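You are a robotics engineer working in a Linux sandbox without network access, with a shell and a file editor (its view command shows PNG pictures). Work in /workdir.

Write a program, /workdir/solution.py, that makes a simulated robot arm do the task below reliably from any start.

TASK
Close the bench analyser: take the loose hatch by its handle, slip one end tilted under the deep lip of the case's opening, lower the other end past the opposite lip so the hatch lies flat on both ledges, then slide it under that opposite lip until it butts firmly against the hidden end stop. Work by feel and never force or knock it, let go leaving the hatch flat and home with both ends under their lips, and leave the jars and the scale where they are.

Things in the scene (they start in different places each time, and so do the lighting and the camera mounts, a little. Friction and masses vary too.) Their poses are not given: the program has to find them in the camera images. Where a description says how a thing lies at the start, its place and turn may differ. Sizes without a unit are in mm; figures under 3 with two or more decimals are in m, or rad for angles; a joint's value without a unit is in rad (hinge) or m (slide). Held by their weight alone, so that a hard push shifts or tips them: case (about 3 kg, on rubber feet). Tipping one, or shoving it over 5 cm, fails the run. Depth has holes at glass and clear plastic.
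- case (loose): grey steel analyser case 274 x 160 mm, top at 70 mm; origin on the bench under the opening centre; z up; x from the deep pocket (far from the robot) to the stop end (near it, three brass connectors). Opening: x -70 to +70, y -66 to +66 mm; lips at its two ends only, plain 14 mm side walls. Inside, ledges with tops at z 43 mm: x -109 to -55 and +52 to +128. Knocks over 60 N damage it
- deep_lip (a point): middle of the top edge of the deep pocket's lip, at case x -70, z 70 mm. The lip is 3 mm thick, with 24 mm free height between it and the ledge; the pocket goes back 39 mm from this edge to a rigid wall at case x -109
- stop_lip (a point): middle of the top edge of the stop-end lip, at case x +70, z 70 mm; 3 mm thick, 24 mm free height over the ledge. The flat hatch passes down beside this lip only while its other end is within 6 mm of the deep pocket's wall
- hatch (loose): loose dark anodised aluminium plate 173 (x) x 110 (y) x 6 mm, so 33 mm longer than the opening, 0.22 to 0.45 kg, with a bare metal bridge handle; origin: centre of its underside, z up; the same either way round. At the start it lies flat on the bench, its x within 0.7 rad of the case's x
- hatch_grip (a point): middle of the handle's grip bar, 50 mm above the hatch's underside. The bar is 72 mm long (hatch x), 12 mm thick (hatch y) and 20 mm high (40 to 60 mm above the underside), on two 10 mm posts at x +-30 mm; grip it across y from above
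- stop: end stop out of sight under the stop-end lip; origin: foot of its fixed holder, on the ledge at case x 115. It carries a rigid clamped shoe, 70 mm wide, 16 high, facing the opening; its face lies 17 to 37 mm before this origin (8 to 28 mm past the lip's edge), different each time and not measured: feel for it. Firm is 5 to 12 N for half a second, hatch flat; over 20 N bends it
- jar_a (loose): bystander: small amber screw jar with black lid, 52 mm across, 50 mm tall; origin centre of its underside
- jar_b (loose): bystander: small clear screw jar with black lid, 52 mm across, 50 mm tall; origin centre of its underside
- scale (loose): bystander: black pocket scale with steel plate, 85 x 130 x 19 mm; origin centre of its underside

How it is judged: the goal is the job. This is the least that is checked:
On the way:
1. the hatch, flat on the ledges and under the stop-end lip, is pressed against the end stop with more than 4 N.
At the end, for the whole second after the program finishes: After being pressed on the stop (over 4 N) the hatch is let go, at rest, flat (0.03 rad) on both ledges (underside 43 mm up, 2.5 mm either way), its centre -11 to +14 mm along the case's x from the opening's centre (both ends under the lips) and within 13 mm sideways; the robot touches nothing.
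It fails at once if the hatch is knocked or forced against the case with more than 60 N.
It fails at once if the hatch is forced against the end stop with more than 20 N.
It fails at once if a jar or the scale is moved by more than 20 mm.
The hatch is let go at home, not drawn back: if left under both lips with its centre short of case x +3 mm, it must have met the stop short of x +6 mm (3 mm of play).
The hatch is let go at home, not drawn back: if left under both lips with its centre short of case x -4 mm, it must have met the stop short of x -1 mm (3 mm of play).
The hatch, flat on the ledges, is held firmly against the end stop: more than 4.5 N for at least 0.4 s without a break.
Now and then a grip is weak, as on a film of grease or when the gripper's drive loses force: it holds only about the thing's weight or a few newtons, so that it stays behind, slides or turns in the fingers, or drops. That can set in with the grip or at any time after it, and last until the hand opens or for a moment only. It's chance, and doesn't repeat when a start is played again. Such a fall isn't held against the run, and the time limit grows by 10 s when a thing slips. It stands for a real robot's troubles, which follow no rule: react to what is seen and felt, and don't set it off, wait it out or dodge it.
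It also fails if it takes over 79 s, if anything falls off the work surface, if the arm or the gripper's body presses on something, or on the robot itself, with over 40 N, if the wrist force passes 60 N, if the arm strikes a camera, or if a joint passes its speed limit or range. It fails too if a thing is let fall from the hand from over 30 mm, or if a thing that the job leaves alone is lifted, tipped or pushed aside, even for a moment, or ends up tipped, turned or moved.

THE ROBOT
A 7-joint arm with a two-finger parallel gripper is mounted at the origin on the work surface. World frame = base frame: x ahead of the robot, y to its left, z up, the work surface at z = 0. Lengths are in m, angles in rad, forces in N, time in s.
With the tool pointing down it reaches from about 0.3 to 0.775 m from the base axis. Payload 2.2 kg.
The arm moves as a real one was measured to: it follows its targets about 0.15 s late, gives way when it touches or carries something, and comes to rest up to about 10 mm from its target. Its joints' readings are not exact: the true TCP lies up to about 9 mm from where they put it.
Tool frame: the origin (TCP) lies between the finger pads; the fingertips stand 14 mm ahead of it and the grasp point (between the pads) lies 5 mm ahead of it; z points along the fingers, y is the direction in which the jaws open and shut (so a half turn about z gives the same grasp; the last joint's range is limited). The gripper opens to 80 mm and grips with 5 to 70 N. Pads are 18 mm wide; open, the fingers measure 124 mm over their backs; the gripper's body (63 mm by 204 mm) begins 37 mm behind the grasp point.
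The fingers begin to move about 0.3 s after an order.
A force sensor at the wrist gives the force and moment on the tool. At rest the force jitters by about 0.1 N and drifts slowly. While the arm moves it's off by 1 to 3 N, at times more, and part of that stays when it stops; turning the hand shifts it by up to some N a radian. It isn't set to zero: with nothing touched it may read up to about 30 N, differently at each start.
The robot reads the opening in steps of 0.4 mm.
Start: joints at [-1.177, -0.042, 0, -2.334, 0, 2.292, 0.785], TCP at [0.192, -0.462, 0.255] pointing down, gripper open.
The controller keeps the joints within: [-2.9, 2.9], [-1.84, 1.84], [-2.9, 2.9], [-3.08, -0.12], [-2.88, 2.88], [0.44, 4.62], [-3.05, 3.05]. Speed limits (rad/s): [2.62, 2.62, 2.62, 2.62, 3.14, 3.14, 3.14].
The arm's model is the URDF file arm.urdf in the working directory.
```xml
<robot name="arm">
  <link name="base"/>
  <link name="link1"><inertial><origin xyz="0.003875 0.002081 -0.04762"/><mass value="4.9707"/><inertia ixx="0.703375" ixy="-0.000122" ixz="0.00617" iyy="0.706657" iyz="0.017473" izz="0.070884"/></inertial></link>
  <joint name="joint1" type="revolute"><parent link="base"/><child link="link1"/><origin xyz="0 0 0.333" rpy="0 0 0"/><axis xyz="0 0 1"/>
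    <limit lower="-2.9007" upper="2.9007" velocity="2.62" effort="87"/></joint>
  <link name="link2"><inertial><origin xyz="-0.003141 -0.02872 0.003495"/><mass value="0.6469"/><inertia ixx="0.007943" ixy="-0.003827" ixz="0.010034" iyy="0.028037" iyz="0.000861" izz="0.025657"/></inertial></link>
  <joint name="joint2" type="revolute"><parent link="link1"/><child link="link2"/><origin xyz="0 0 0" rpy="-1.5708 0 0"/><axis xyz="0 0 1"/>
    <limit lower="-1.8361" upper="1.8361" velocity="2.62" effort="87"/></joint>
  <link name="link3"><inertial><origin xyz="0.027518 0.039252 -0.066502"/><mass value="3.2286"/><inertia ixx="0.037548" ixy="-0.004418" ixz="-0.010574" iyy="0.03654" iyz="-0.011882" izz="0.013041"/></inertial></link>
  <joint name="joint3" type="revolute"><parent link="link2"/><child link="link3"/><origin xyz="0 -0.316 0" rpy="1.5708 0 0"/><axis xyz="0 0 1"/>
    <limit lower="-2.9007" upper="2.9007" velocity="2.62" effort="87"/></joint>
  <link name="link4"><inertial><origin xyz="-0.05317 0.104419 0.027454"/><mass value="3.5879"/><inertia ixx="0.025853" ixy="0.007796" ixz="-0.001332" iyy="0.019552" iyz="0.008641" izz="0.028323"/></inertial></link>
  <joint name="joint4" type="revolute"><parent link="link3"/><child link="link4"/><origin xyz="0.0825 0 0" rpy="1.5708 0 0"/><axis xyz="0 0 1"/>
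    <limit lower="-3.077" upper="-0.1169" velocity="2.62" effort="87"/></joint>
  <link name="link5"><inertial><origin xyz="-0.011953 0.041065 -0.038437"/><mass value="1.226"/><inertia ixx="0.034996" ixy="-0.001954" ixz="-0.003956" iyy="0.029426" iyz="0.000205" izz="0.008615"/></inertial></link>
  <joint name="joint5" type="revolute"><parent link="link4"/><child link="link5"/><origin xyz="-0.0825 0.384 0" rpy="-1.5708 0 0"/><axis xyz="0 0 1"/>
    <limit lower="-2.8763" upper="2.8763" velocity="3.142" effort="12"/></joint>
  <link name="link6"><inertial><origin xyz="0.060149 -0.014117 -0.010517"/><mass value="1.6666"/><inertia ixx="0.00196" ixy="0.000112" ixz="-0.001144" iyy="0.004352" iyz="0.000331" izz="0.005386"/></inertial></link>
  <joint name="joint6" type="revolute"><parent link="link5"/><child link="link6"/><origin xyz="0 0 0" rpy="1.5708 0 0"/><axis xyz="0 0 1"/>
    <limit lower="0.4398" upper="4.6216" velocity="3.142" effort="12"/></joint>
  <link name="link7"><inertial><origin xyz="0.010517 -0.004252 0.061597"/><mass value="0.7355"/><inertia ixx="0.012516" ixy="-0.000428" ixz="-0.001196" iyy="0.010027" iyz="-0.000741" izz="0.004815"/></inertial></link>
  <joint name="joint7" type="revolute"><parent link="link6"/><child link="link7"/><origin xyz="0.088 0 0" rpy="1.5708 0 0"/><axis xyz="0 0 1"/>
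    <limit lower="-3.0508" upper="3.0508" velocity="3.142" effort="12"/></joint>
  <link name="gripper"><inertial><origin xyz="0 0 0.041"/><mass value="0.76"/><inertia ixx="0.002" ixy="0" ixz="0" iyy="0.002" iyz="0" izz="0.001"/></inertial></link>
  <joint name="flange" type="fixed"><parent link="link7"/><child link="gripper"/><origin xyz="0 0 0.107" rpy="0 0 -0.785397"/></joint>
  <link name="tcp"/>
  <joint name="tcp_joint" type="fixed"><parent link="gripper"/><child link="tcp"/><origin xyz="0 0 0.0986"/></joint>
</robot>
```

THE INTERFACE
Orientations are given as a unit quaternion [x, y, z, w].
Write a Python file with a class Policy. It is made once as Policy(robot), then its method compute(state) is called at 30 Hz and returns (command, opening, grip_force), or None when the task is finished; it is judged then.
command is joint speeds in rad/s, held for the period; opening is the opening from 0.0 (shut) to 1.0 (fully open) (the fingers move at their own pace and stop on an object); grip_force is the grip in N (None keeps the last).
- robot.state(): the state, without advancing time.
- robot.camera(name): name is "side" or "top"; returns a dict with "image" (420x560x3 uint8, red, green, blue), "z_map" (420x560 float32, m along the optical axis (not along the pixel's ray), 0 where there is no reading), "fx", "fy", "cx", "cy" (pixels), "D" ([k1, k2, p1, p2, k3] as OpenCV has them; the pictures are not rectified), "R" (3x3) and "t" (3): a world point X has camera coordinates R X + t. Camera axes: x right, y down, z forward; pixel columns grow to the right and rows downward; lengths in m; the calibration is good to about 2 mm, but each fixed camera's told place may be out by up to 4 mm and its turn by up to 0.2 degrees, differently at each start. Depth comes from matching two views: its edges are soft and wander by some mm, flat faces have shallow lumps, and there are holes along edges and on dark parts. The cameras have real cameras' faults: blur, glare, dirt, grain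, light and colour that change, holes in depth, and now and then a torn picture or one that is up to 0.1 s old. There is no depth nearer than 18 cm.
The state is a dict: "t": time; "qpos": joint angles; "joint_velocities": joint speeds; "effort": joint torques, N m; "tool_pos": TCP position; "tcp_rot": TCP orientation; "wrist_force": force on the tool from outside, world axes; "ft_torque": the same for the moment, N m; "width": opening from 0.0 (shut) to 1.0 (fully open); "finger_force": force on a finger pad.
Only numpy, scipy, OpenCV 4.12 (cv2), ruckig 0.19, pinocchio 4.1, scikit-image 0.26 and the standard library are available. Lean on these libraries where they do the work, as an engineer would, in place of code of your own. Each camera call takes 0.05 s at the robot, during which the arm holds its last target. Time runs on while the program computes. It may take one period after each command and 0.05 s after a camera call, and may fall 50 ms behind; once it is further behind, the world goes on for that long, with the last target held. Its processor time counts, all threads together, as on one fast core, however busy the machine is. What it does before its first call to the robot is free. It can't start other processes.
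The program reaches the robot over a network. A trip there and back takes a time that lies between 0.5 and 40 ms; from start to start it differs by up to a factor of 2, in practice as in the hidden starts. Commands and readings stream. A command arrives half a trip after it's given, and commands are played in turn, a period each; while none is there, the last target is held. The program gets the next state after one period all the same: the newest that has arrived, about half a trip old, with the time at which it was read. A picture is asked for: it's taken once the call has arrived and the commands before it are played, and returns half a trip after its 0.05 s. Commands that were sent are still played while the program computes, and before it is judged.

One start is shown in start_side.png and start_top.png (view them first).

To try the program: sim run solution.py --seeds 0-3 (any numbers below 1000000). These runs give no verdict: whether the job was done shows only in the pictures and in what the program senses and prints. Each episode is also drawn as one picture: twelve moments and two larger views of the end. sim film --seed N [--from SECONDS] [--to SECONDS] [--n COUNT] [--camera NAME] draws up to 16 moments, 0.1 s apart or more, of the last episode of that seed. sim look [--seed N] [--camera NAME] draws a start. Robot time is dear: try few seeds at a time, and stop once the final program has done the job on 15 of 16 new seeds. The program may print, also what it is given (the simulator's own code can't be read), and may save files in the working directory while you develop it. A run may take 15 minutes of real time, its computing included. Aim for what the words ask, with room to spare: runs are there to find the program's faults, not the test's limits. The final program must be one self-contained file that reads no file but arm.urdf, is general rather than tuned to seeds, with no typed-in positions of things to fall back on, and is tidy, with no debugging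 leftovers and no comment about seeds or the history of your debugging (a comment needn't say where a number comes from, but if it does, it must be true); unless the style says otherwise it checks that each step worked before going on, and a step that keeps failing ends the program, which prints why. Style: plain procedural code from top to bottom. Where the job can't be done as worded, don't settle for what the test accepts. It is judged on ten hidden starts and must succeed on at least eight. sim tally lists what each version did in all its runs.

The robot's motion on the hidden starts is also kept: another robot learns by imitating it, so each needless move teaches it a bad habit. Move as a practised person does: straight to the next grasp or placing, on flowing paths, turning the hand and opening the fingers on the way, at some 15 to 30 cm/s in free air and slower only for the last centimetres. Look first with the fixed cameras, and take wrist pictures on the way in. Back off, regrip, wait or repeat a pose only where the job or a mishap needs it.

View /workdir/start_side.png

View /workdir/start_top.png

```bash
cd /workdir; ls -la; sim --help; sim run --help; nproc; python3 -c "import matplotlib; print(matplotlib.__version__)"
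```

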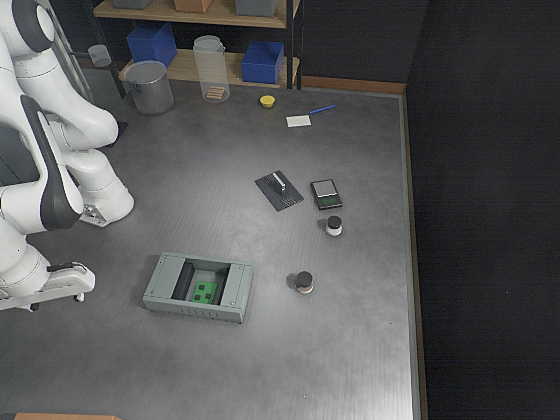

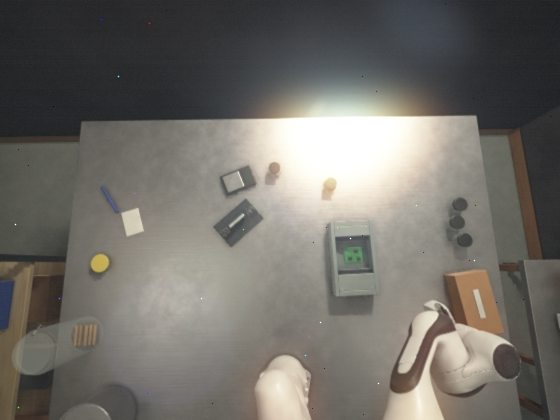

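```text
total 656
drwxr-xr-x  3 agent agent   4096 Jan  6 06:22 .
drwxr-xr-x 23 root  root    4096 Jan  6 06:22 ..
-rw-r--r--  1 agent agent   3568 Jan  1  1970 arm.urdf
drwxr-xr-x  2 agent agent   4096 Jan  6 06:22 pics
-rw-r--r--  1 agent agent 397697 Jan  1  1970 start_side.png
-rw-r--r--  1 agent agent 250888 Jan  1  1970 start_top.png
usage: sim [-h] {run,look,film,tally} ...

positional arguments:
  {run,look,film,tally}

options:
  -h, --help            show this help message and exit
usage: sim run [-h] [--seeds SEEDS] [--film] program

positional arguments:
  program

options:
  -h, --help     show this help message and exit
  --seeds SEEDS
  --film
4
Traceback (most recent call last):
  File "<string>", line 1, in <module>
    import matplotlib; print(matplotlib.__version__)
    ^^^^^^^^^^^^^^^^^
ModuleNotFoundError: No module named 'matplotlib'
```

```bash
cd /workdir; mkdir -p data; sim look --help; sim film --help; cat > grab.py <<'E'
import numpy as np, pickle, time, os
class Policy:
    def __init__(s, robot):
        s.r=robot
    def compute(s, st):
        d={'st':st}
        for k in range(3):
            for n in ('side','top'):
                d[n,k]=s.r.camera(n)
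        i=len([f for f in os.listdir('/workdir/data') if f.startswith('g')])
        fn='/workdir/data/g_%.0f.pkl'%(time.time()*1000)
        pickle.dump(d,open(fn,'wb')); print(fn, st, s.r.state()['t'])
        return None
E
time sim run grab.py --seeds 0-3; ls data pics
```

```text
usage: sim look [-h] [--seed SEED] [--camera CAMERA]

options:
  -h, --help       show this help message and exit
  --seed SEED
  --camera CAMERA
usage: sim film [-h] [--seed SEED] [--from START] [--to STOP] [--n N]
                [--camera CAMERA]

options:
  -h, --help       show this help message and exit
  --seed SEED
  --from START
  --to STOP
  --n N
  --camera CAMERA
seed 0: ran (1.61 s)
  peaks (forces smoothed over 0.04 s; joint_speed as a share of its limit): {'wrist_N': 0.05, 'joint_speed': 0.0}
  printed:
    /workdir/data/g_1799216601886.pkl {'t': 0.0, 'qpos': array([-1.17711369e+00, -4.22857014e-02,  1.25825169e-04, -2.33603013e+00,
           -5.13794098e-08,  2.29232363e+00,  7.85425299e-01]), 'joint_velocities': array([-0.00299812, -0.00132115, -0.002721  , -0.00043067,  0.00118185,
            0.0043772 ,  0.00036884]), 'effort': array([-3.92084640e-03, -2.69135345e+01, -3.99740422e-02,  2.10447271e+01,
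            4.70378834e-01,  2.36807998e+00,  3.18392959e-02]), 'tool_pos': array([ 0.19158628, -0.461084  ,  0.25428985]), 'tcp_rot': array([ 8.31769569e-01, -5.55120600e-01, -5.92389799e-04, -3.92114499e-04]), 'wrist_force': array([  3.78139369,   7.08474016, -11.85525938]), 'ft_torque': array([ 0.21801718, -0.01847437,  0.05628844]), 'finger_force': 0.0, 'width': 0.9993043478260869} 0.3083
seed 1: ran (1.62 s)
  peaks (forces smoothed over 0.04 s; joint_speed as a share of its limit): {'wrist_N': 0.05, 'joint_speed': 0.0}
  printed:
    /workdir/data/g_1799216601995.pkl {'t': 0.0, 'qpos': array([-1.17709736e+00, -4.22707361e-02,  1.03052057e-04, -2.33604639e+00,
            4.56153877e-06,  2.29236682e+00,  7.85393023e-01]), 'joint_velocities': array([-0.00256309, -0.00021632,  0.00295486,  0.00214297,  0.00155528,
            0.00211904,  0.00122115]), 'effort': array([-3.37041300e-03, -2.69094388e+01, -3.80050672e-02,  2.10496026e+01,
            4.74027274e-01,  2.36965303e+00,  3.17751676e-02]), 'tool_pos': array([ 0.19158428, -0.46108618,  0.25427917]), 'tcp_rot': array([ 8.31775902e-01, -5.55111118e-01, -5.86174437e-04, -3.90643159e-04]), 'wrist_force': array([ 1.00444959, -6.88463627, -3.06056124]), 'ft_torque': array([ 0.01753434, -0.00878291,  0.005798  ]), 'finger_force': 0.0, 'width': 0.9993043478260869} 0.3167
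seed 2: ran (1.62 s)
  peaks (forces smoothed over 0.04 s; joint_speed as a share of its limit): {'wrist_N': 0.05, 'joint_speed': 0.0}
  printed:
    /workdir/data/g_1799216601998.pkl {'t': 0.0, 'qpos': array([-1.17707538e+00, -4.22701772e-02,  1.13554611e-04, -2.33603166e+00,
           -1.32047006e-05,  2.29237992e+00,  7.85403905e-01]), 'joint_velocities': array([ 0.00183135,  0.00097065,  0.00152565, -0.00259951,  0.00118803,
            0.00060107,  0.00030154]), 'effort': array([-3.99473525e-03, -2.69131982e+01, -4.41264853e-02,  2.10446824e+01,
            4.71500908e-01,  2.36835795e+00,  2.74090977e-02]), 'tool_pos': array([ 0.19160091, -0.46108849,  0.25428638]), 'tcp_rot': array([ 8.31785162e-01, -5.55097259e-01, -5.78663012e-04, -3.77332363e-04]), 'wrist_force': array([ -0.284362  ,  -2.5161423 , -10.20860516]), 'ft_torque': array([ 0.07030404, -0.14559941,  0.03234714]), 'finger_force': 0.0, 'width': 0.9993043478260869} 0.3167
seed 3: ran (1.62 s)
  peaks (forces smoothed over 0.04 s; joint_speed as a share of its limit): {'wrist_N': 0.05, 'joint_speed': 0.0}
  printed:
    /workdir/data/g_1799216602381.pkl {'t': 0.0, 'qpos': array([-1.17709122e+00, -4.22731154e-02,  9.72446795e-05, -2.33603351e+00,
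            2.65394805e-05,  2.29235821e+00,  7.85409054e-01]), 'joint_velocities': array([ 2.78462201e-04,  1.55779520e-03, -8.44279171e-04, -1.90684589e-03,
           -2.53276035e-04, -1.94925615e-03, -8.64155921e-05]), 'effort': array([ 1.63515791e-04, -2.69114492e+01, -4.19881408e-02,  2.10409419e+01,
            4.71394426e-01,  2.37073522e+00,  3.26299675e-02]), 'tool_pos': array([ 0.19158776, -0.46108856,  0.25428515]), 'tcp_rot': array([ 8.31767516e-01, -5.55123688e-01, -5.78766593e-04, -3.95752509e-04]), 'wrist_force': array([3.38372672, 0.07939203, 0.49764236]), 'ft_torque': array([-0.00564303, -0.04826802,  0.02105722]), 'finger_force': 0.0, 'width': 0.9993043478260869} 0.3167
4 run
data:
g_1799216601886.pkl
g_1799216601995.pkl
g_1799216601998.pkl
g_1799216602381.pkl

pics:

real	0m5.400s
user	0m0.021s
sys	0m0.008s
```

```bash
cd /workdir; sim run grab.py --seeds 4-15 | grep -c ran; ls . pics; cat > v.py <<'E'
import numpy as np, pickle, glob, cv2
np.set_printoptions(precision=4,suppress=True)
fs=sorted(glob.glob('data/g_*'))
for f in fs[:3]:
    d=pickle.load(open(f,'rb'))
    for n in ('side','top'):
        c=d[n,0]; print(n,{k:c[k] for k in c if k not in('image','z_map')}, -c['R'].T@c['t'])
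def cloud(c):
    v,u=np.mgrid[:420,:560]
    K=np.array([[c['fx'],0,c['cx']],[0,c['fy'],c['cy']],[0,0,1]])
    p=cv2.undistortPoints(np.stack([u,v],-1).reshape(-1,1,2).astype(np.float32),K,np.array(c['D'])).reshape(420,560,2)
    z=c['z_map'];P=np.dstack([p*z[...,None],z]);return (P-c['t'])@c['R']
d=pickle.load(open(fs[0],'rb'))
rows=[]
for n in ('side','top'):
    c=d[n,0];P=cloud(c)
    h=cv2.applyColorMap(np.clip((P[...,2]+.01)/.09*255,0,255).astype(np.uint8),cv2.COLORMAP_TURBO);h[c['z_map']==0]=0
    rows.append(np.hstack([c['image'][...,::-1],h]))
cv2.imwrite('o.png',cv2.resize(np.vstack(rows),None,fx=1.6,fy=1.6,interpolation=cv2.INTER_NEAREST))
cv2.imwrite('o2.png',np.vstack([np.hstack([pickle.load(open(f,'rb'))['top',0]['image'][90:390,80:520,::-1] for f in fs[i*4:i*4+4]]) for i in range(4)]))
E
python3 v.py
```

View /workdir/o.png

View /workdir/o2.png

```text
12
.:
arm.urdf
data
grab.py
pics
start_side.png
start_top.png

pics:
side {'fx': 361.2816666666667, 'fy': 361.2816666666667, 'cx': 279.5, 'cy': 209.5, 'D': array([-0.,  0.,  0.,  0.,  0.]), 'R': array([[ 0.9769,  0.2138,  0.0067],
       [ 0.1694, -0.7544, -0.6341],
       [-0.1305,  0.6206, -0.7732]]), 't': array([-0.6027, -0.0652,  1.2752])} [ 0.7662 -0.7118  0.9486]
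top {'fx': 303.6075, 'fy': 303.6075, 'cx': 281.7341666666667, 'cy': 205.93, 'D': array([0., 0., 0., 0., 0.]), 'R': array([[-0.0059, -1.    ,  0.0019],
       [-0.9822,  0.0054, -0.188 ],
       [ 0.188 , -0.0029, -0.9822]]), 't': array([-0.0058,  0.6182,  1.0953])} [ 0.4012 -0.0059  1.192 ]
side {'fx': 361.2816666666667, 'fy': 361.2816666666667, 'cx': 279.5, 'cy': 209.5, 'D': array([-0.,  0.,  0.,  0.,  0.]), 'R': array([[ 0.9821,  0.1874, -0.0176],
       [ 0.1352, -0.7675, -0.6266],
       [-0.131 ,  0.613 , -0.7791]]), 't': array([-0.6044, -0.0354,  1.2779])} [ 0.7657 -0.6972  0.9628]
top {'fx': 303.6075, 'fy': 303.6075, 'cx': 281.7341666666667, 'cy': 205.93, 'D': array([0., 0., 0., 0., 0.]), 'R': array([[-0.0199, -0.9998, -0.0034],
       [-0.9804,  0.0202, -0.1959],
       [ 0.1959, -0.0006, -0.9806]]), 't': array([0.0157, 0.6165, 1.1154])} [0.3861 0.0039 1.2146]
side {'fx': 361.2816666666667, 'fy': 361.2816666666667, 'cx': 279.5, 'cy': 209.5, 'D': array([-0.,  0.,  0.,  0.,  0.]), 'R': array([[ 0.9789,  0.2042,  0.0095],
       [ 0.1684, -0.7795, -0.6034],
       [-0.1158,  0.5922, -0.7974]]), 't': array([-0.6128, -0.0758,  1.2843])} [ 0.7614 -0.6945  0.9842]
top {'fx': 303.6075, 'fy': 303.6075, 'cx': 281.7341666666667, 'cy': 205.93, 'D': array([0., 0., 0., 0., 0.]), 'R': array([[ 0.0147, -0.9995,  0.0284],
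       [-0.9816, -0.0198, -0.1902],
       [ 0.1906, -0.025 , -0.9813]]), 't': array([-0.0185,  0.6205,  1.1201])} [0.3958 0.0218 1.2177]
```

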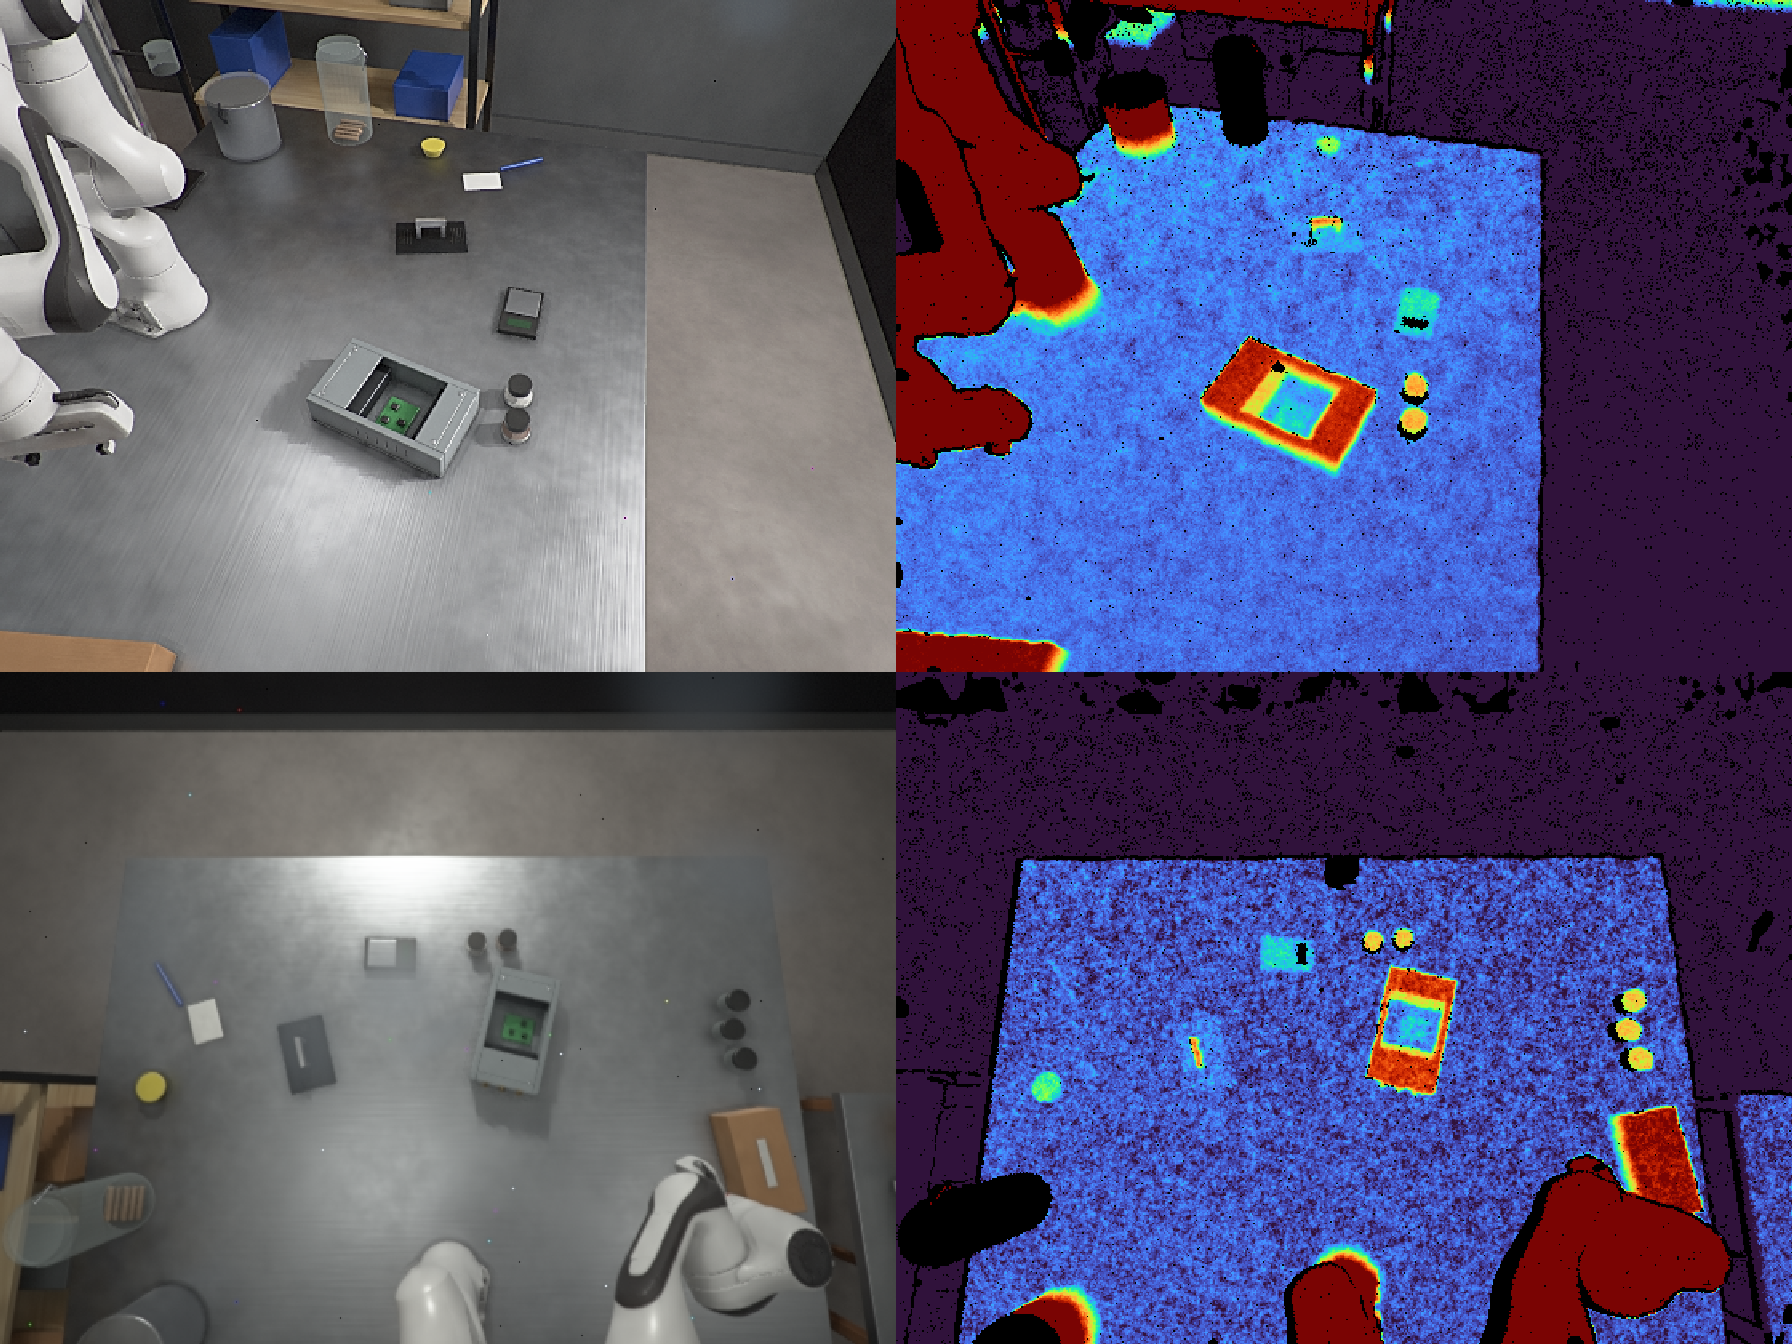

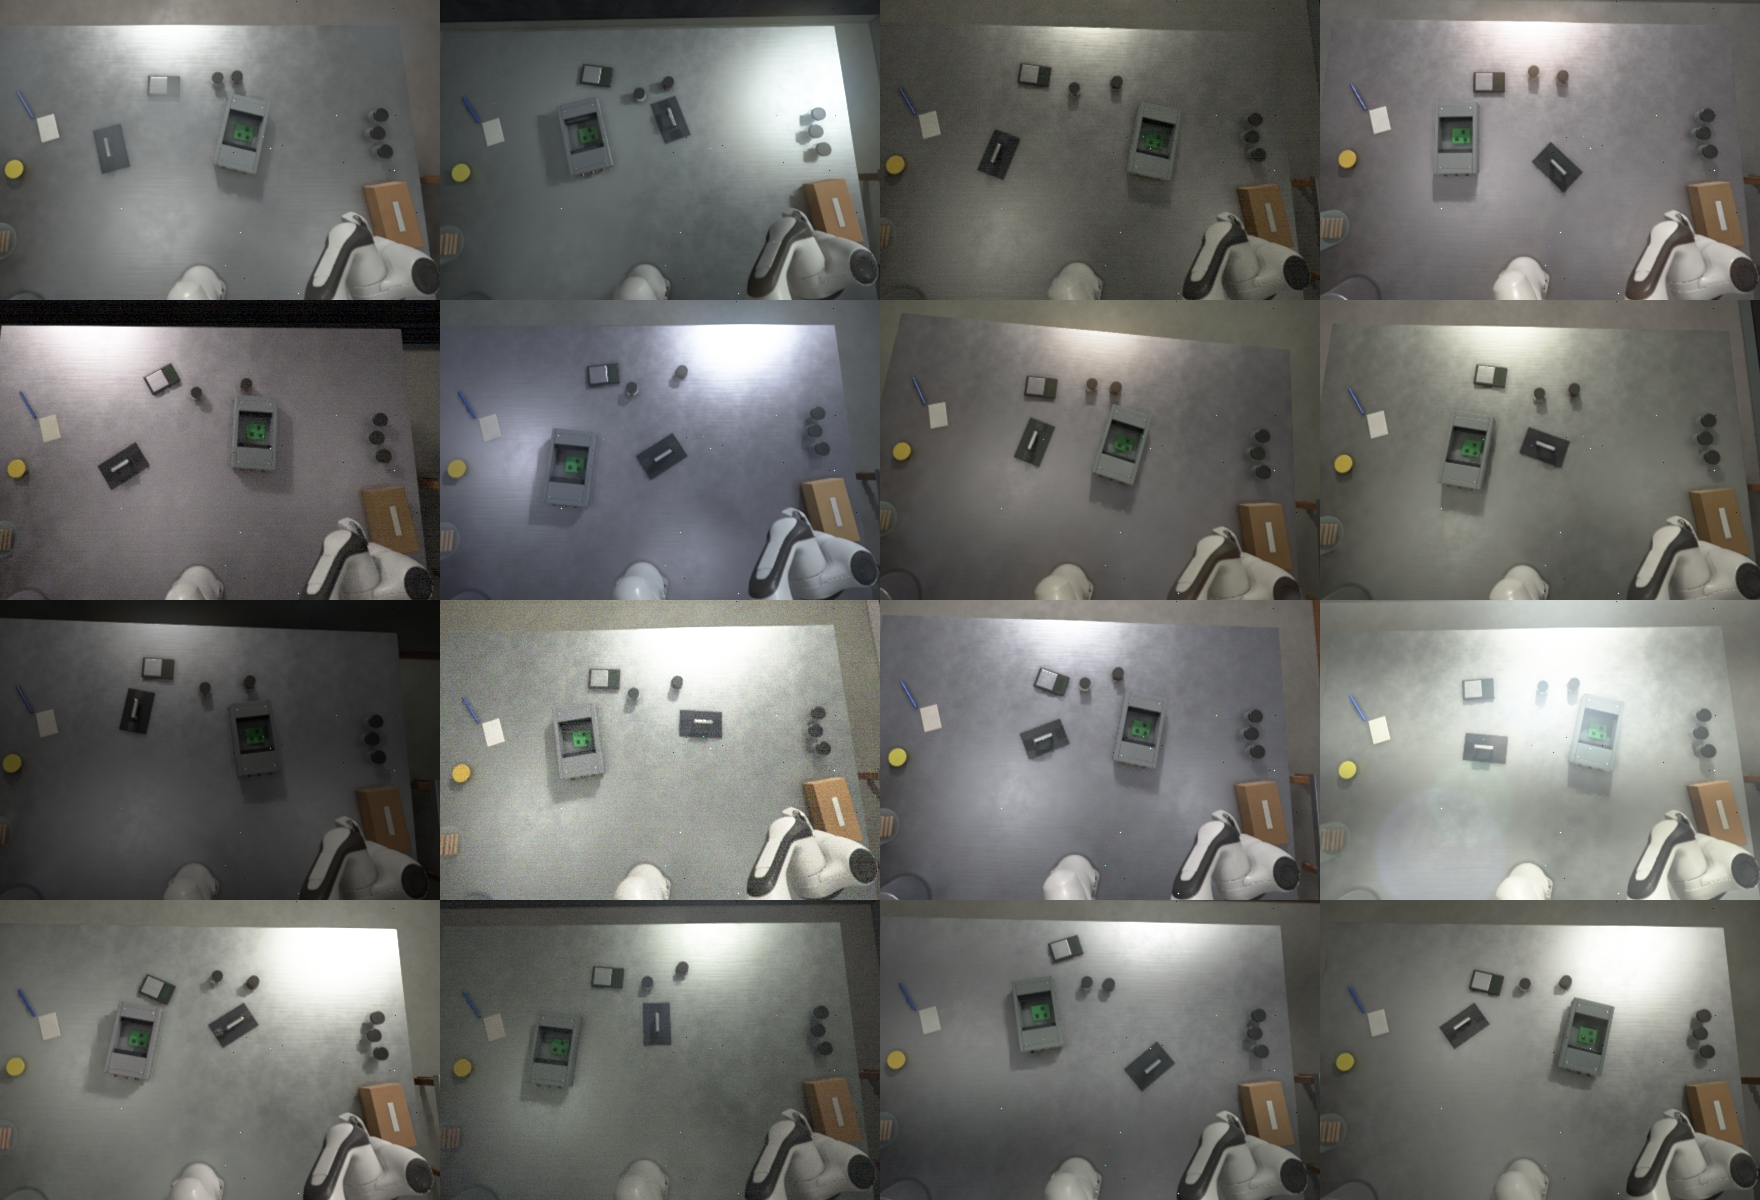

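```bash
cd /workdir; cat > v2.py <<'E'
import numpy as np, pickle, glob, cv2
from scipy import ndimage as ni
np.set_printoptions(precision=4,suppress=True)
fs=sorted(glob.glob('data/g_*'))
def cloud(c):
    v,u=np.mgrid[:420,:560]
    z=c['z_map'];P=np.dstack([(u-c['cx'])/c['fx']*z,(v-c['cy'])/c['fy']*z,z]);return (P-c['t'])@c['R']
def proj(c,X):
    Y=X@c['R'].T+c['t'];return Y[...,0]/Y[...,2]*c['fx']+c['cx'],Y[...,1]/Y[...,2]*c['fy']+c['cy']
rows=[]
for f in fs:
    d=pickle.load(open(f,'rb'))
    o=[]
    for n in ('side','top'):
        c=d[n,0];P=cloud(c).reshape(-1,3);m=(abs(P[:,2])<.012)&(P[:,0]>.25)&(P[:,0]<.85)&(abs(P[:,1])<.45)
        A=np.c_[P[m,0]-.5,P[m,1],np.ones(m.sum())];k=np.linalg.lstsq(A,P[m,2],rcond=None)[0]
        o+=[k*1e3,np.std(A@k-P[m,2])*1e3, np.std((d[n,1]['z_map']-c['z_map']).ravel()[m].clip(-.02,.02))*1e3/1.41, abs(c['D']).max()]
    print(*o)
for f in [fs[1],fs[8],fs[11]]:
    d=pickle.load(open(f,'rb'))
    P=cloud(d['top',0]);m=(abs(P[...,2]-.07)<.01)&(P[...,0]>.3)&(P[...,0]<.8)&(abs(P[...,1])<.4)
    ctr=np.median(P[m],0)
    row=[]
    for n in ('side','top'):
        c=d[n,0];g=np.mgrid[-.18:.18:.0008,-.14:.14:.0008]
        X=np.dstack([ctr[0]-g[0],ctr[1]-g[1],0*g[0]+.07]);u,v=proj(c,X);u=u.astype('f');v=v.astype('f')
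        row.append(cv2.remap(c['image'][...,::-1].copy(),u,v,cv2.INTER_CUBIC))
        h=cv2.applyColorMap(np.clip((cloud(c)[...,2]+.01)/.09*255,0,255).astype(np.uint8),cv2.COLORMAP_TURBO);h[c['z_map']==0]=0
        row.append(cv2.remap(h,u,v,cv2.INTER_NEAREST))
    rows.append(np.hstack(row))
cv2.imwrite('o.png',np.vstack(rows))
E
python3 v2.py
```

View /workdir/o.png

```text
[-2.0179  2.4419  2.9844] 2.941039623440262 3.4518538 0.0 [ 0.6939  1.4578 -1.4452] 4.3988508555673915 4.202606 0.0
[-0.6303  1.0067  0.1827] 3.13815428278237 3.304972 0.0 [ 0.111   4.2798 -0.9347] 4.364972533129761 4.423246 0.0
[ 3.2462  0.3653 -3.4336] 3.5975505082757078 3.512683 0.0 [2.2258 0.0799 2.4398] 4.235178216622038 4.3336053 0.0
[-0.3394 -1.76   -2.3309] 3.2480779524153496 3.1927948 0.0 [ 0.1361 -0.2295 -2.9803] 4.497928533342128 4.4529185 0.0
[ 2.5934 -0.2771 -0.2717] 3.1837049521264533 3.61848 0.0 [ 1.3565 -2.9921 -1.4116] 4.4077507575508275 4.3691535 0.0
[0.022  2.7008 3.0924] 2.895786972542634 3.3199682 0.0 [-0.9231  1.4666 -0.2389] 4.411216408304363 4.646629 0.0
[-1.6115  2.7677 -0.8076] 3.3851535156009973 3.5899348 0.0 [-0.7742 -0.3568 -1.4626] 4.502492059210732 4.3575583 0.0
[-0.9012  0.993  -0.6985] 3.161802832920349 3.428568 0.0 [ 2.1896 -0.0384  1.1088] 4.215576367862064 4.1876187 0.0
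[ 0.118  -0.4997 -2.0648] 3.489965503350869 3.5682998 0.0 [0.8822 0.4464 0.9087] 4.309775379937923 4.406179 0.0
[-0.544   4.2903 -1.0769] 3.236769278366607 3.2850902 0.0 [ 0.9208 -0.0229  2.3774] 4.249708243679723 4.6943393 0.0
[-2.4758  2.6987  2.9998] 3.1363937659105487 3.5220215 0.0 [ 0.3234  1.5741 -0.7714] 4.492073136424846 4.2954044 0.0
[-0.4688  1.111   5.6745] 2.8802664651919554 3.4394212 0.0 [-2.1326 -1.2093  0.6592] 4.438126837147968 6.107144 0.0
[-0.3846 -0.4439  4.1655] 2.8809759152600285 3.2594972 0.0 [ 3.421   2.9985 -3.3504] 4.359439865934402 4.4182296 0.0
[-2.3638  0.9003  0.0408] 3.1880440605267837 3.3233538 0.0 [2.0493 0.3761 3.7276] 4.002791394071986 4.4793596 0.0
[-0.2408 -0.4074 -4.3361] 3.389580435702712 3.3414638 0.0 [-0.5006 -0.8425  0.2829] 4.3328517891655 4.412463 0.0
[-0.6944  0.333  -0.4532] 3.3771079997055384 3.5345054 0.0 [-0.9218  1.4556  1.103 ] 4.340362150191179 4.6457534 0.0
```

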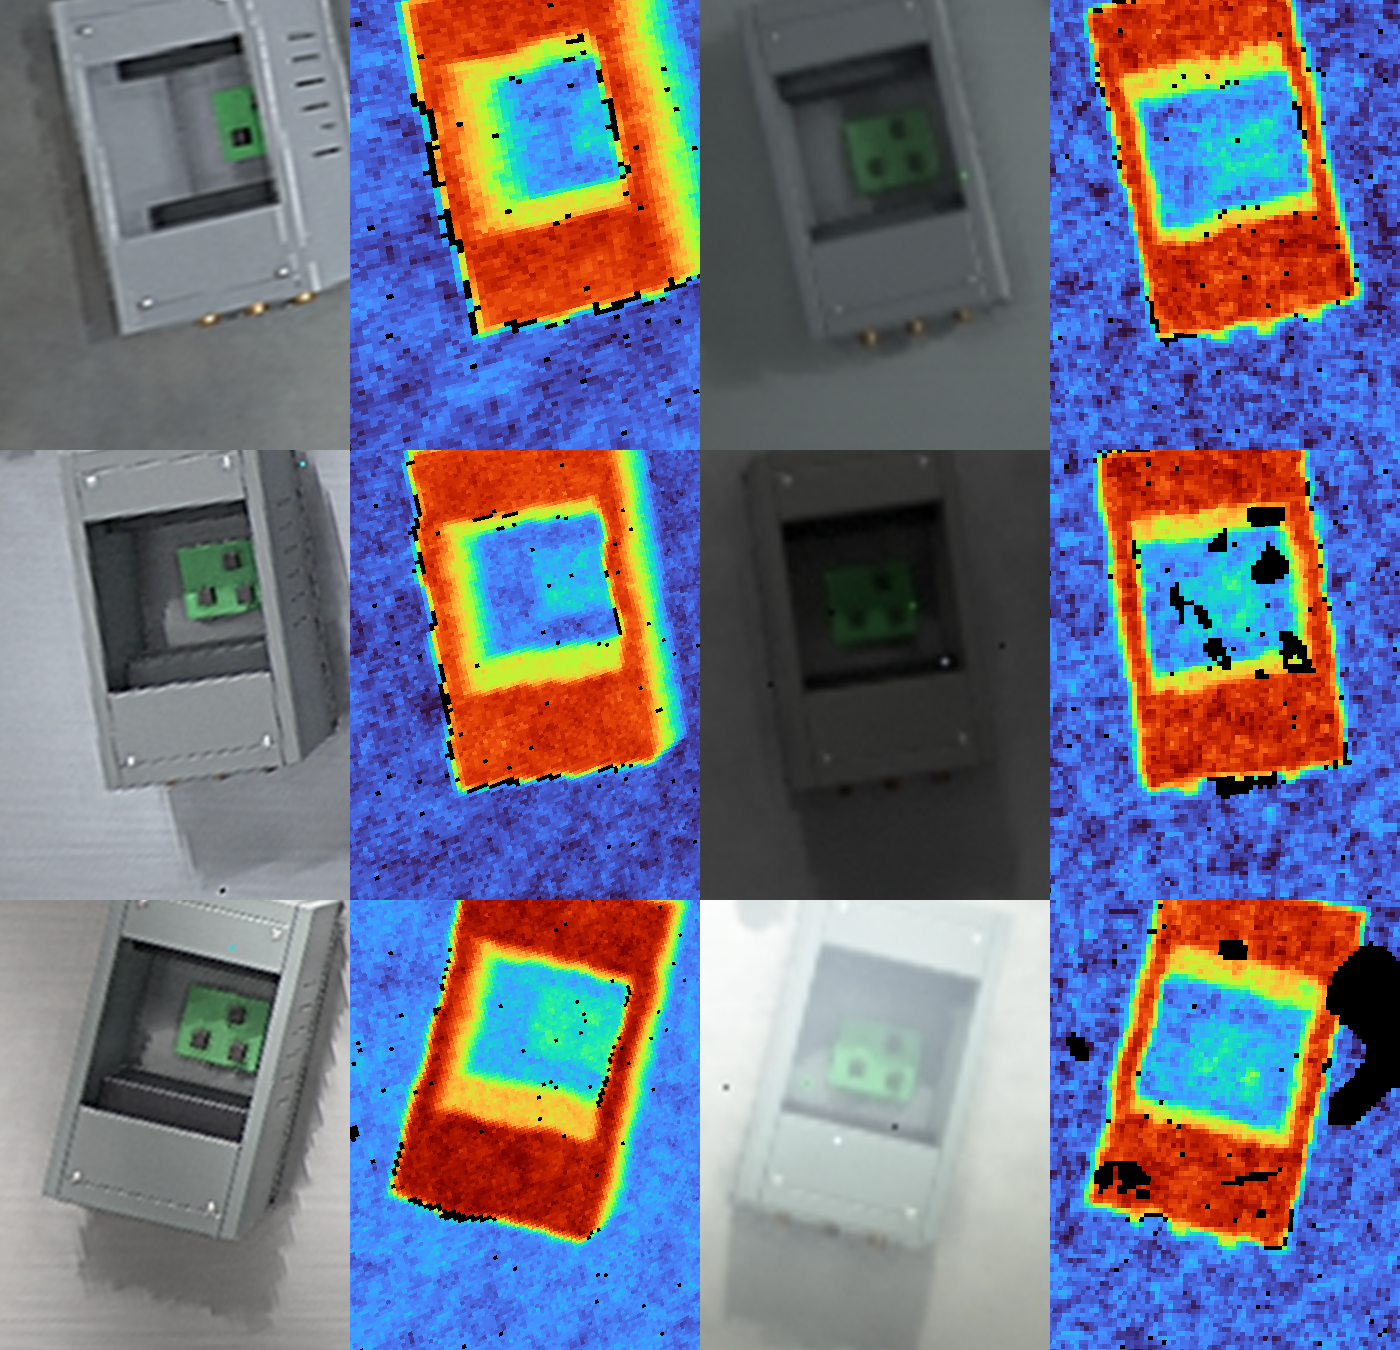

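```bash
cd /workdir; cat > vis.py <<'E'
import numpy as np, cv2
from scipy import ndimage
from scipy.spatial.transform import Rotation

# Bodies as boxes (x0, x1, y0, y1, z0, z1) in their own frames.
CASE = np.array([[-123, -70, -80, 80, 67, 70], [70, 151, -80, 80, 67, 70],
                 [-123, 151, -80, -66, 0, 70], [-123, 151, 66, 80, 0, 70],
                 [-123, -109, -80, 80, 0, 70], [128, 151, -80, 80, 0, 70],
                 [-109, -55, -66, 66, 0, 43], [52, 128, -66, 66, 0, 43],
                 [-55, 52, -66, 66, 0, 10]]) / 1000
HATCH = np.array([[-86.5, 86.5, -55, 55, 0, 6], [-36, 36, -6, 6, 40, 60],
                  [-35, -25, -5, 5, 6, 40], [25, 35, -5, 5, 6, 40]]) / 1000

def pose(p=(0, 0, 0), yaw=0.0, pitch=0.0, roll=0.0):
    T = np.eye(4)
    T[:3, :3] = Rotation.from_euler("ZYX", [yaw, pitch, roll]).as_matrix()
    T[:3, 3] = p
    return T

def moved(T, step):
    D = np.eye(4)
    D[:3, :3] = Rotation.from_rotvec(step[3:]).as_matrix()
    D[:3, 3] = step[:3]
    return T @ D

def apply(T, p):
    return np.asarray(p) @ T[:3, :3].T + T[:3, 3]

def angles(T):
    return Rotation.from_matrix(T[:3, :3]).as_euler("ZYX")

def make_view(shot):
    v, u = np.mgrid[:420, :560]
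    rays = np.dstack([(u - shot["cx"]) / shot["fx"], (v - shot["cy"]) / shot["fy"], np.ones(u.shape)])
    return dict(shot, rays=(rays @ shot["R"]).astype('f'), eye=-shot["R"].T @ shot["t"], depth=shot['z_map'])

def points(view):
    return view['eye'].astype('f')+view['rays']*view['depth'][...,None]

def level(view):
    P=points(view)[view['depth']>0][::3]
    P=P[(np.hypot(P[:,0],P[:,1])<.85)&(P[:,0]>.25)&(abs(P[:,1])<.5)]
    A=np.c_[P[:,:2],np.ones(len(P))];k=np.zeros(3)
    for tol in (.015,.009,.009):
        m=abs(A@k-P[:,2])<tol;k=np.linalg.lstsq(A[m],P[m,2],rcond=None)[0]
    Rc=Rotation.from_rotvec([-k[1],k[0],0]).as_matrix()
    view['rays']=view['rays']@Rc.T.astype('f'); view['R']=view['R']@Rc.T
    view['eye']=view['eye']-[0,0,k@[*view['eye'][:2],1]]

def cast(eye, rays, T, boxes):
    o = ((eye - T[:3, 3]) @ T[:3, :3])
    inv = 1 / (T[:3, :3].T.astype('f') @ rays.reshape(-1,3).T + np.float32(1e-9))
    lo = (boxes[:, 0::2] - o).astype('f')[:, :, None] * inv
    hi = (boxes[:, 1::2] - o).astype('f')[:, :, None] * inv
    near, far = np.minimum(lo, hi).max(1), np.maximum(lo, hi).min(1)
    return np.where(near < far, near, np.float32(np.inf)).min(0).reshape(rays.shape[:2])

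def window(view,T,boxes,margin=5):
    lo,hi=boxes[:,0::2].min(0),boxes[:,1::2].max(0)
    C=np.array(np.meshgrid(*zip(lo,hi))).reshape(3,-1).T
    Y=(apply(T,C)-view['eye'])@view['R'].T
    uv=Y[:,:2]/Y[:,2:]*[view['fx'],view['fy']]+[view['cx'],view['cy']]
    a=np.maximum(uv.min(0)-margin,0).astype(int);b=(uv.max(0)+margin+1).astype(int)
    return np.s_[a[1]:b[1],a[0]:b[0]]
E
cat > t1.py <<'E'
from vis import *
import pickle,glob,time
np.set_printoptions(precision=2,suppress=True,linewidth=200)
fs=sorted(glob.glob('data/g_*'))
def model(p):
    B=CASE.copy()
    B[[0,2,3,4],0]+=p[0];B[[1,2,3,5],1]+=p[1]
    B[B==.08]+=p[2];B[B==-.08]-=p[2]
    B[B==.066]+=p[3];B[B==-.066]-=p[3]
    B[0,1]-=p[4];B[1,0]+=p[4];B[8,5]+=p[5]
    return B
out=[];rows=[]
for f in fs:
    d=pickle.load(open(f,'rb'));o=[]
    for n in ('top','side'):
        v=make_view(d[n,0]);level(v)
        if n=='top':
            P=points(v);m=(abs(P[...,2]-.07)<.009)&(P[...,0]>.3)&(P[...,0]<.8)&(abs(P[...,1])<.4)
            l,_=ndimage.label(m);m=l==np.argmax(np.bincount(l[m]))
            c,s,a=cv2.minAreaRect(P[m][:,:2]);a=np.radians(a)+(np.pi/2 if s[1]>s[0] else 0)
            if np.cos(a)>0:a+=np.pi
            T0=pose([*c,0],a)@pose([-.014,0,0])
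        w=window(v,T0,CASE);r=v['rays'][w];z=v['depth'][w];bg=(-v['eye'][2]/r[...,2]).astype('f')
        def ren(x,sg=.8):
            return cv2.GaussianBlur(np.minimum(bg,cast(v['eye'],r,moved(T0,[x[0],x[1],x[2],0,0,x[3]*10]),model(x[4:]))),(0,0),sg)
        x=np.zeros(10)
        for it in range(8):
            e=(z-ren(x))[z>0];J=np.stack([(ren(x+h)-ren(x-h))[z>0]/.003 for h in np.eye(10)*.0015],1)
            W=1/(1+(e/.012)**2);x+=np.linalg.solve(J.T@(J*W[:,None]),J.T@(W*e))
        print(n,x*1e3,np.array([np.mean(abs((z-ren(x,s))[z>0]).clip(0,.03)) for s in (.3,.5,.7,.9,1.2,1.5)])*1e3);o.append(x*1e3)
        if len(rows)<8: rows.append(cv2.resize(cv2.applyColorMap(np.clip((z-ren(x))*(z>0)/.03*128+128,0,255).astype('B'),cv2.COLORMAP_TURBO),(400,400),interpolation=0))
    out.append(o)
out=np.array(out);print(out.mean(0),out.std(0),(out[:,0]-out[:,1]).std(0))
cv2.imwrite('o.png',np.vstack([np.hstack(rows[0::2]),np.hstack(rows[1::2])]))
E
python3 t1.py
```

View /workdir/o.png

```text
Traceback (most recent call last):
  File "/workdir/t1.py", line 20, in <module>
    c,s,a=cv2.minAreaRect(P[m][:,:2]);a=np.radians(a)+(np.pi/2 if s[1]>s[0] else 0)
          ~~~~~~~~~~~~~~~^^^^^^^^^^^^
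cv2.error: OpenCV(4.12.0) /io/opencv/modules/imgproc/src/convhull.cpp:143: error: (-215:Assertion failed) total >= 0 && (depth == CV_32F || depth == CV_32S) in function 'convexHull'
```

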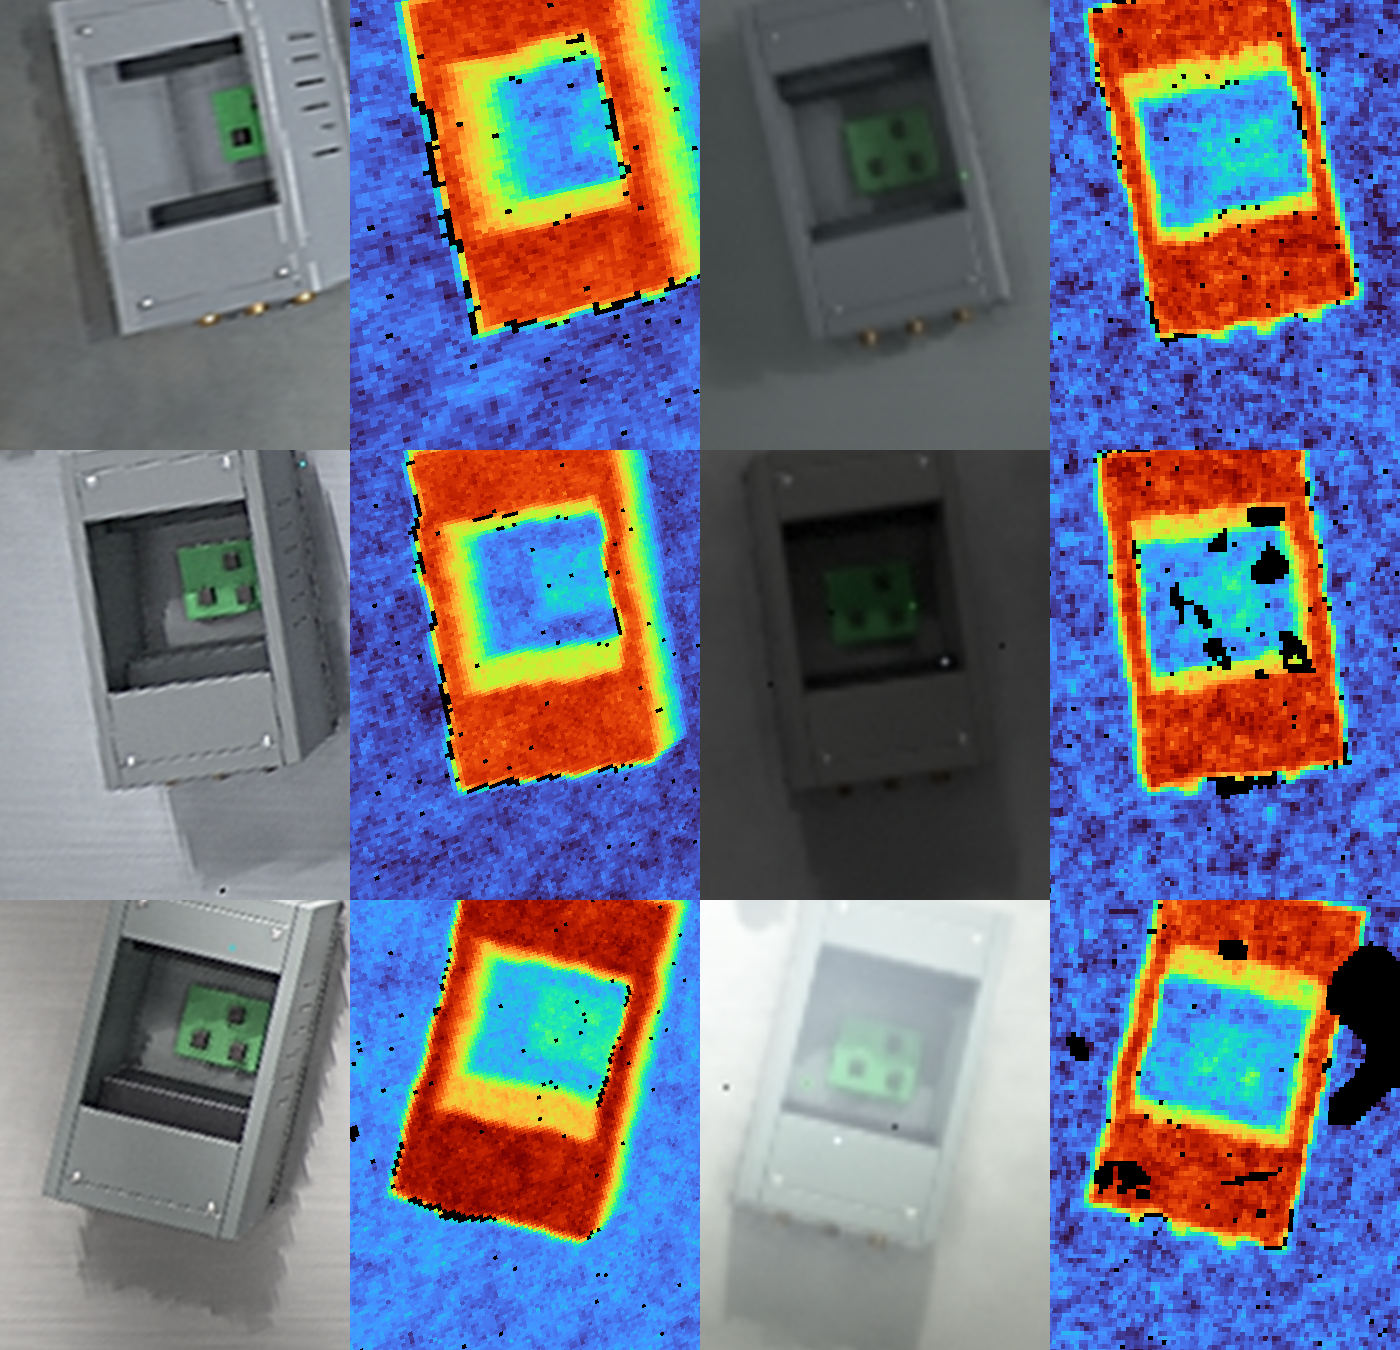

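```bash
cd /workdir; sed -i 's/cv2.minAreaRect(P\[m\]\[:,:2\])/cv2.minAreaRect(P[m][:,:2].astype("f"))/' t1.py; python3 t1.py
```

View /workdir/o.png

```text
Traceback (most recent call last):
  File "/workdir/t1.py", line 29, in <module>
    W=1/(1+(e/.012)**2);x+=np.linalg.solve(J.T@(J*W[:,None]),J.T@(W*e))
                           ~~~~~~~~~~~~~~~^^^^^^^^^^^^^^^^^^^^^^^^^^^^^
numpy.linalg.LinAlgError: Singular matrix
```

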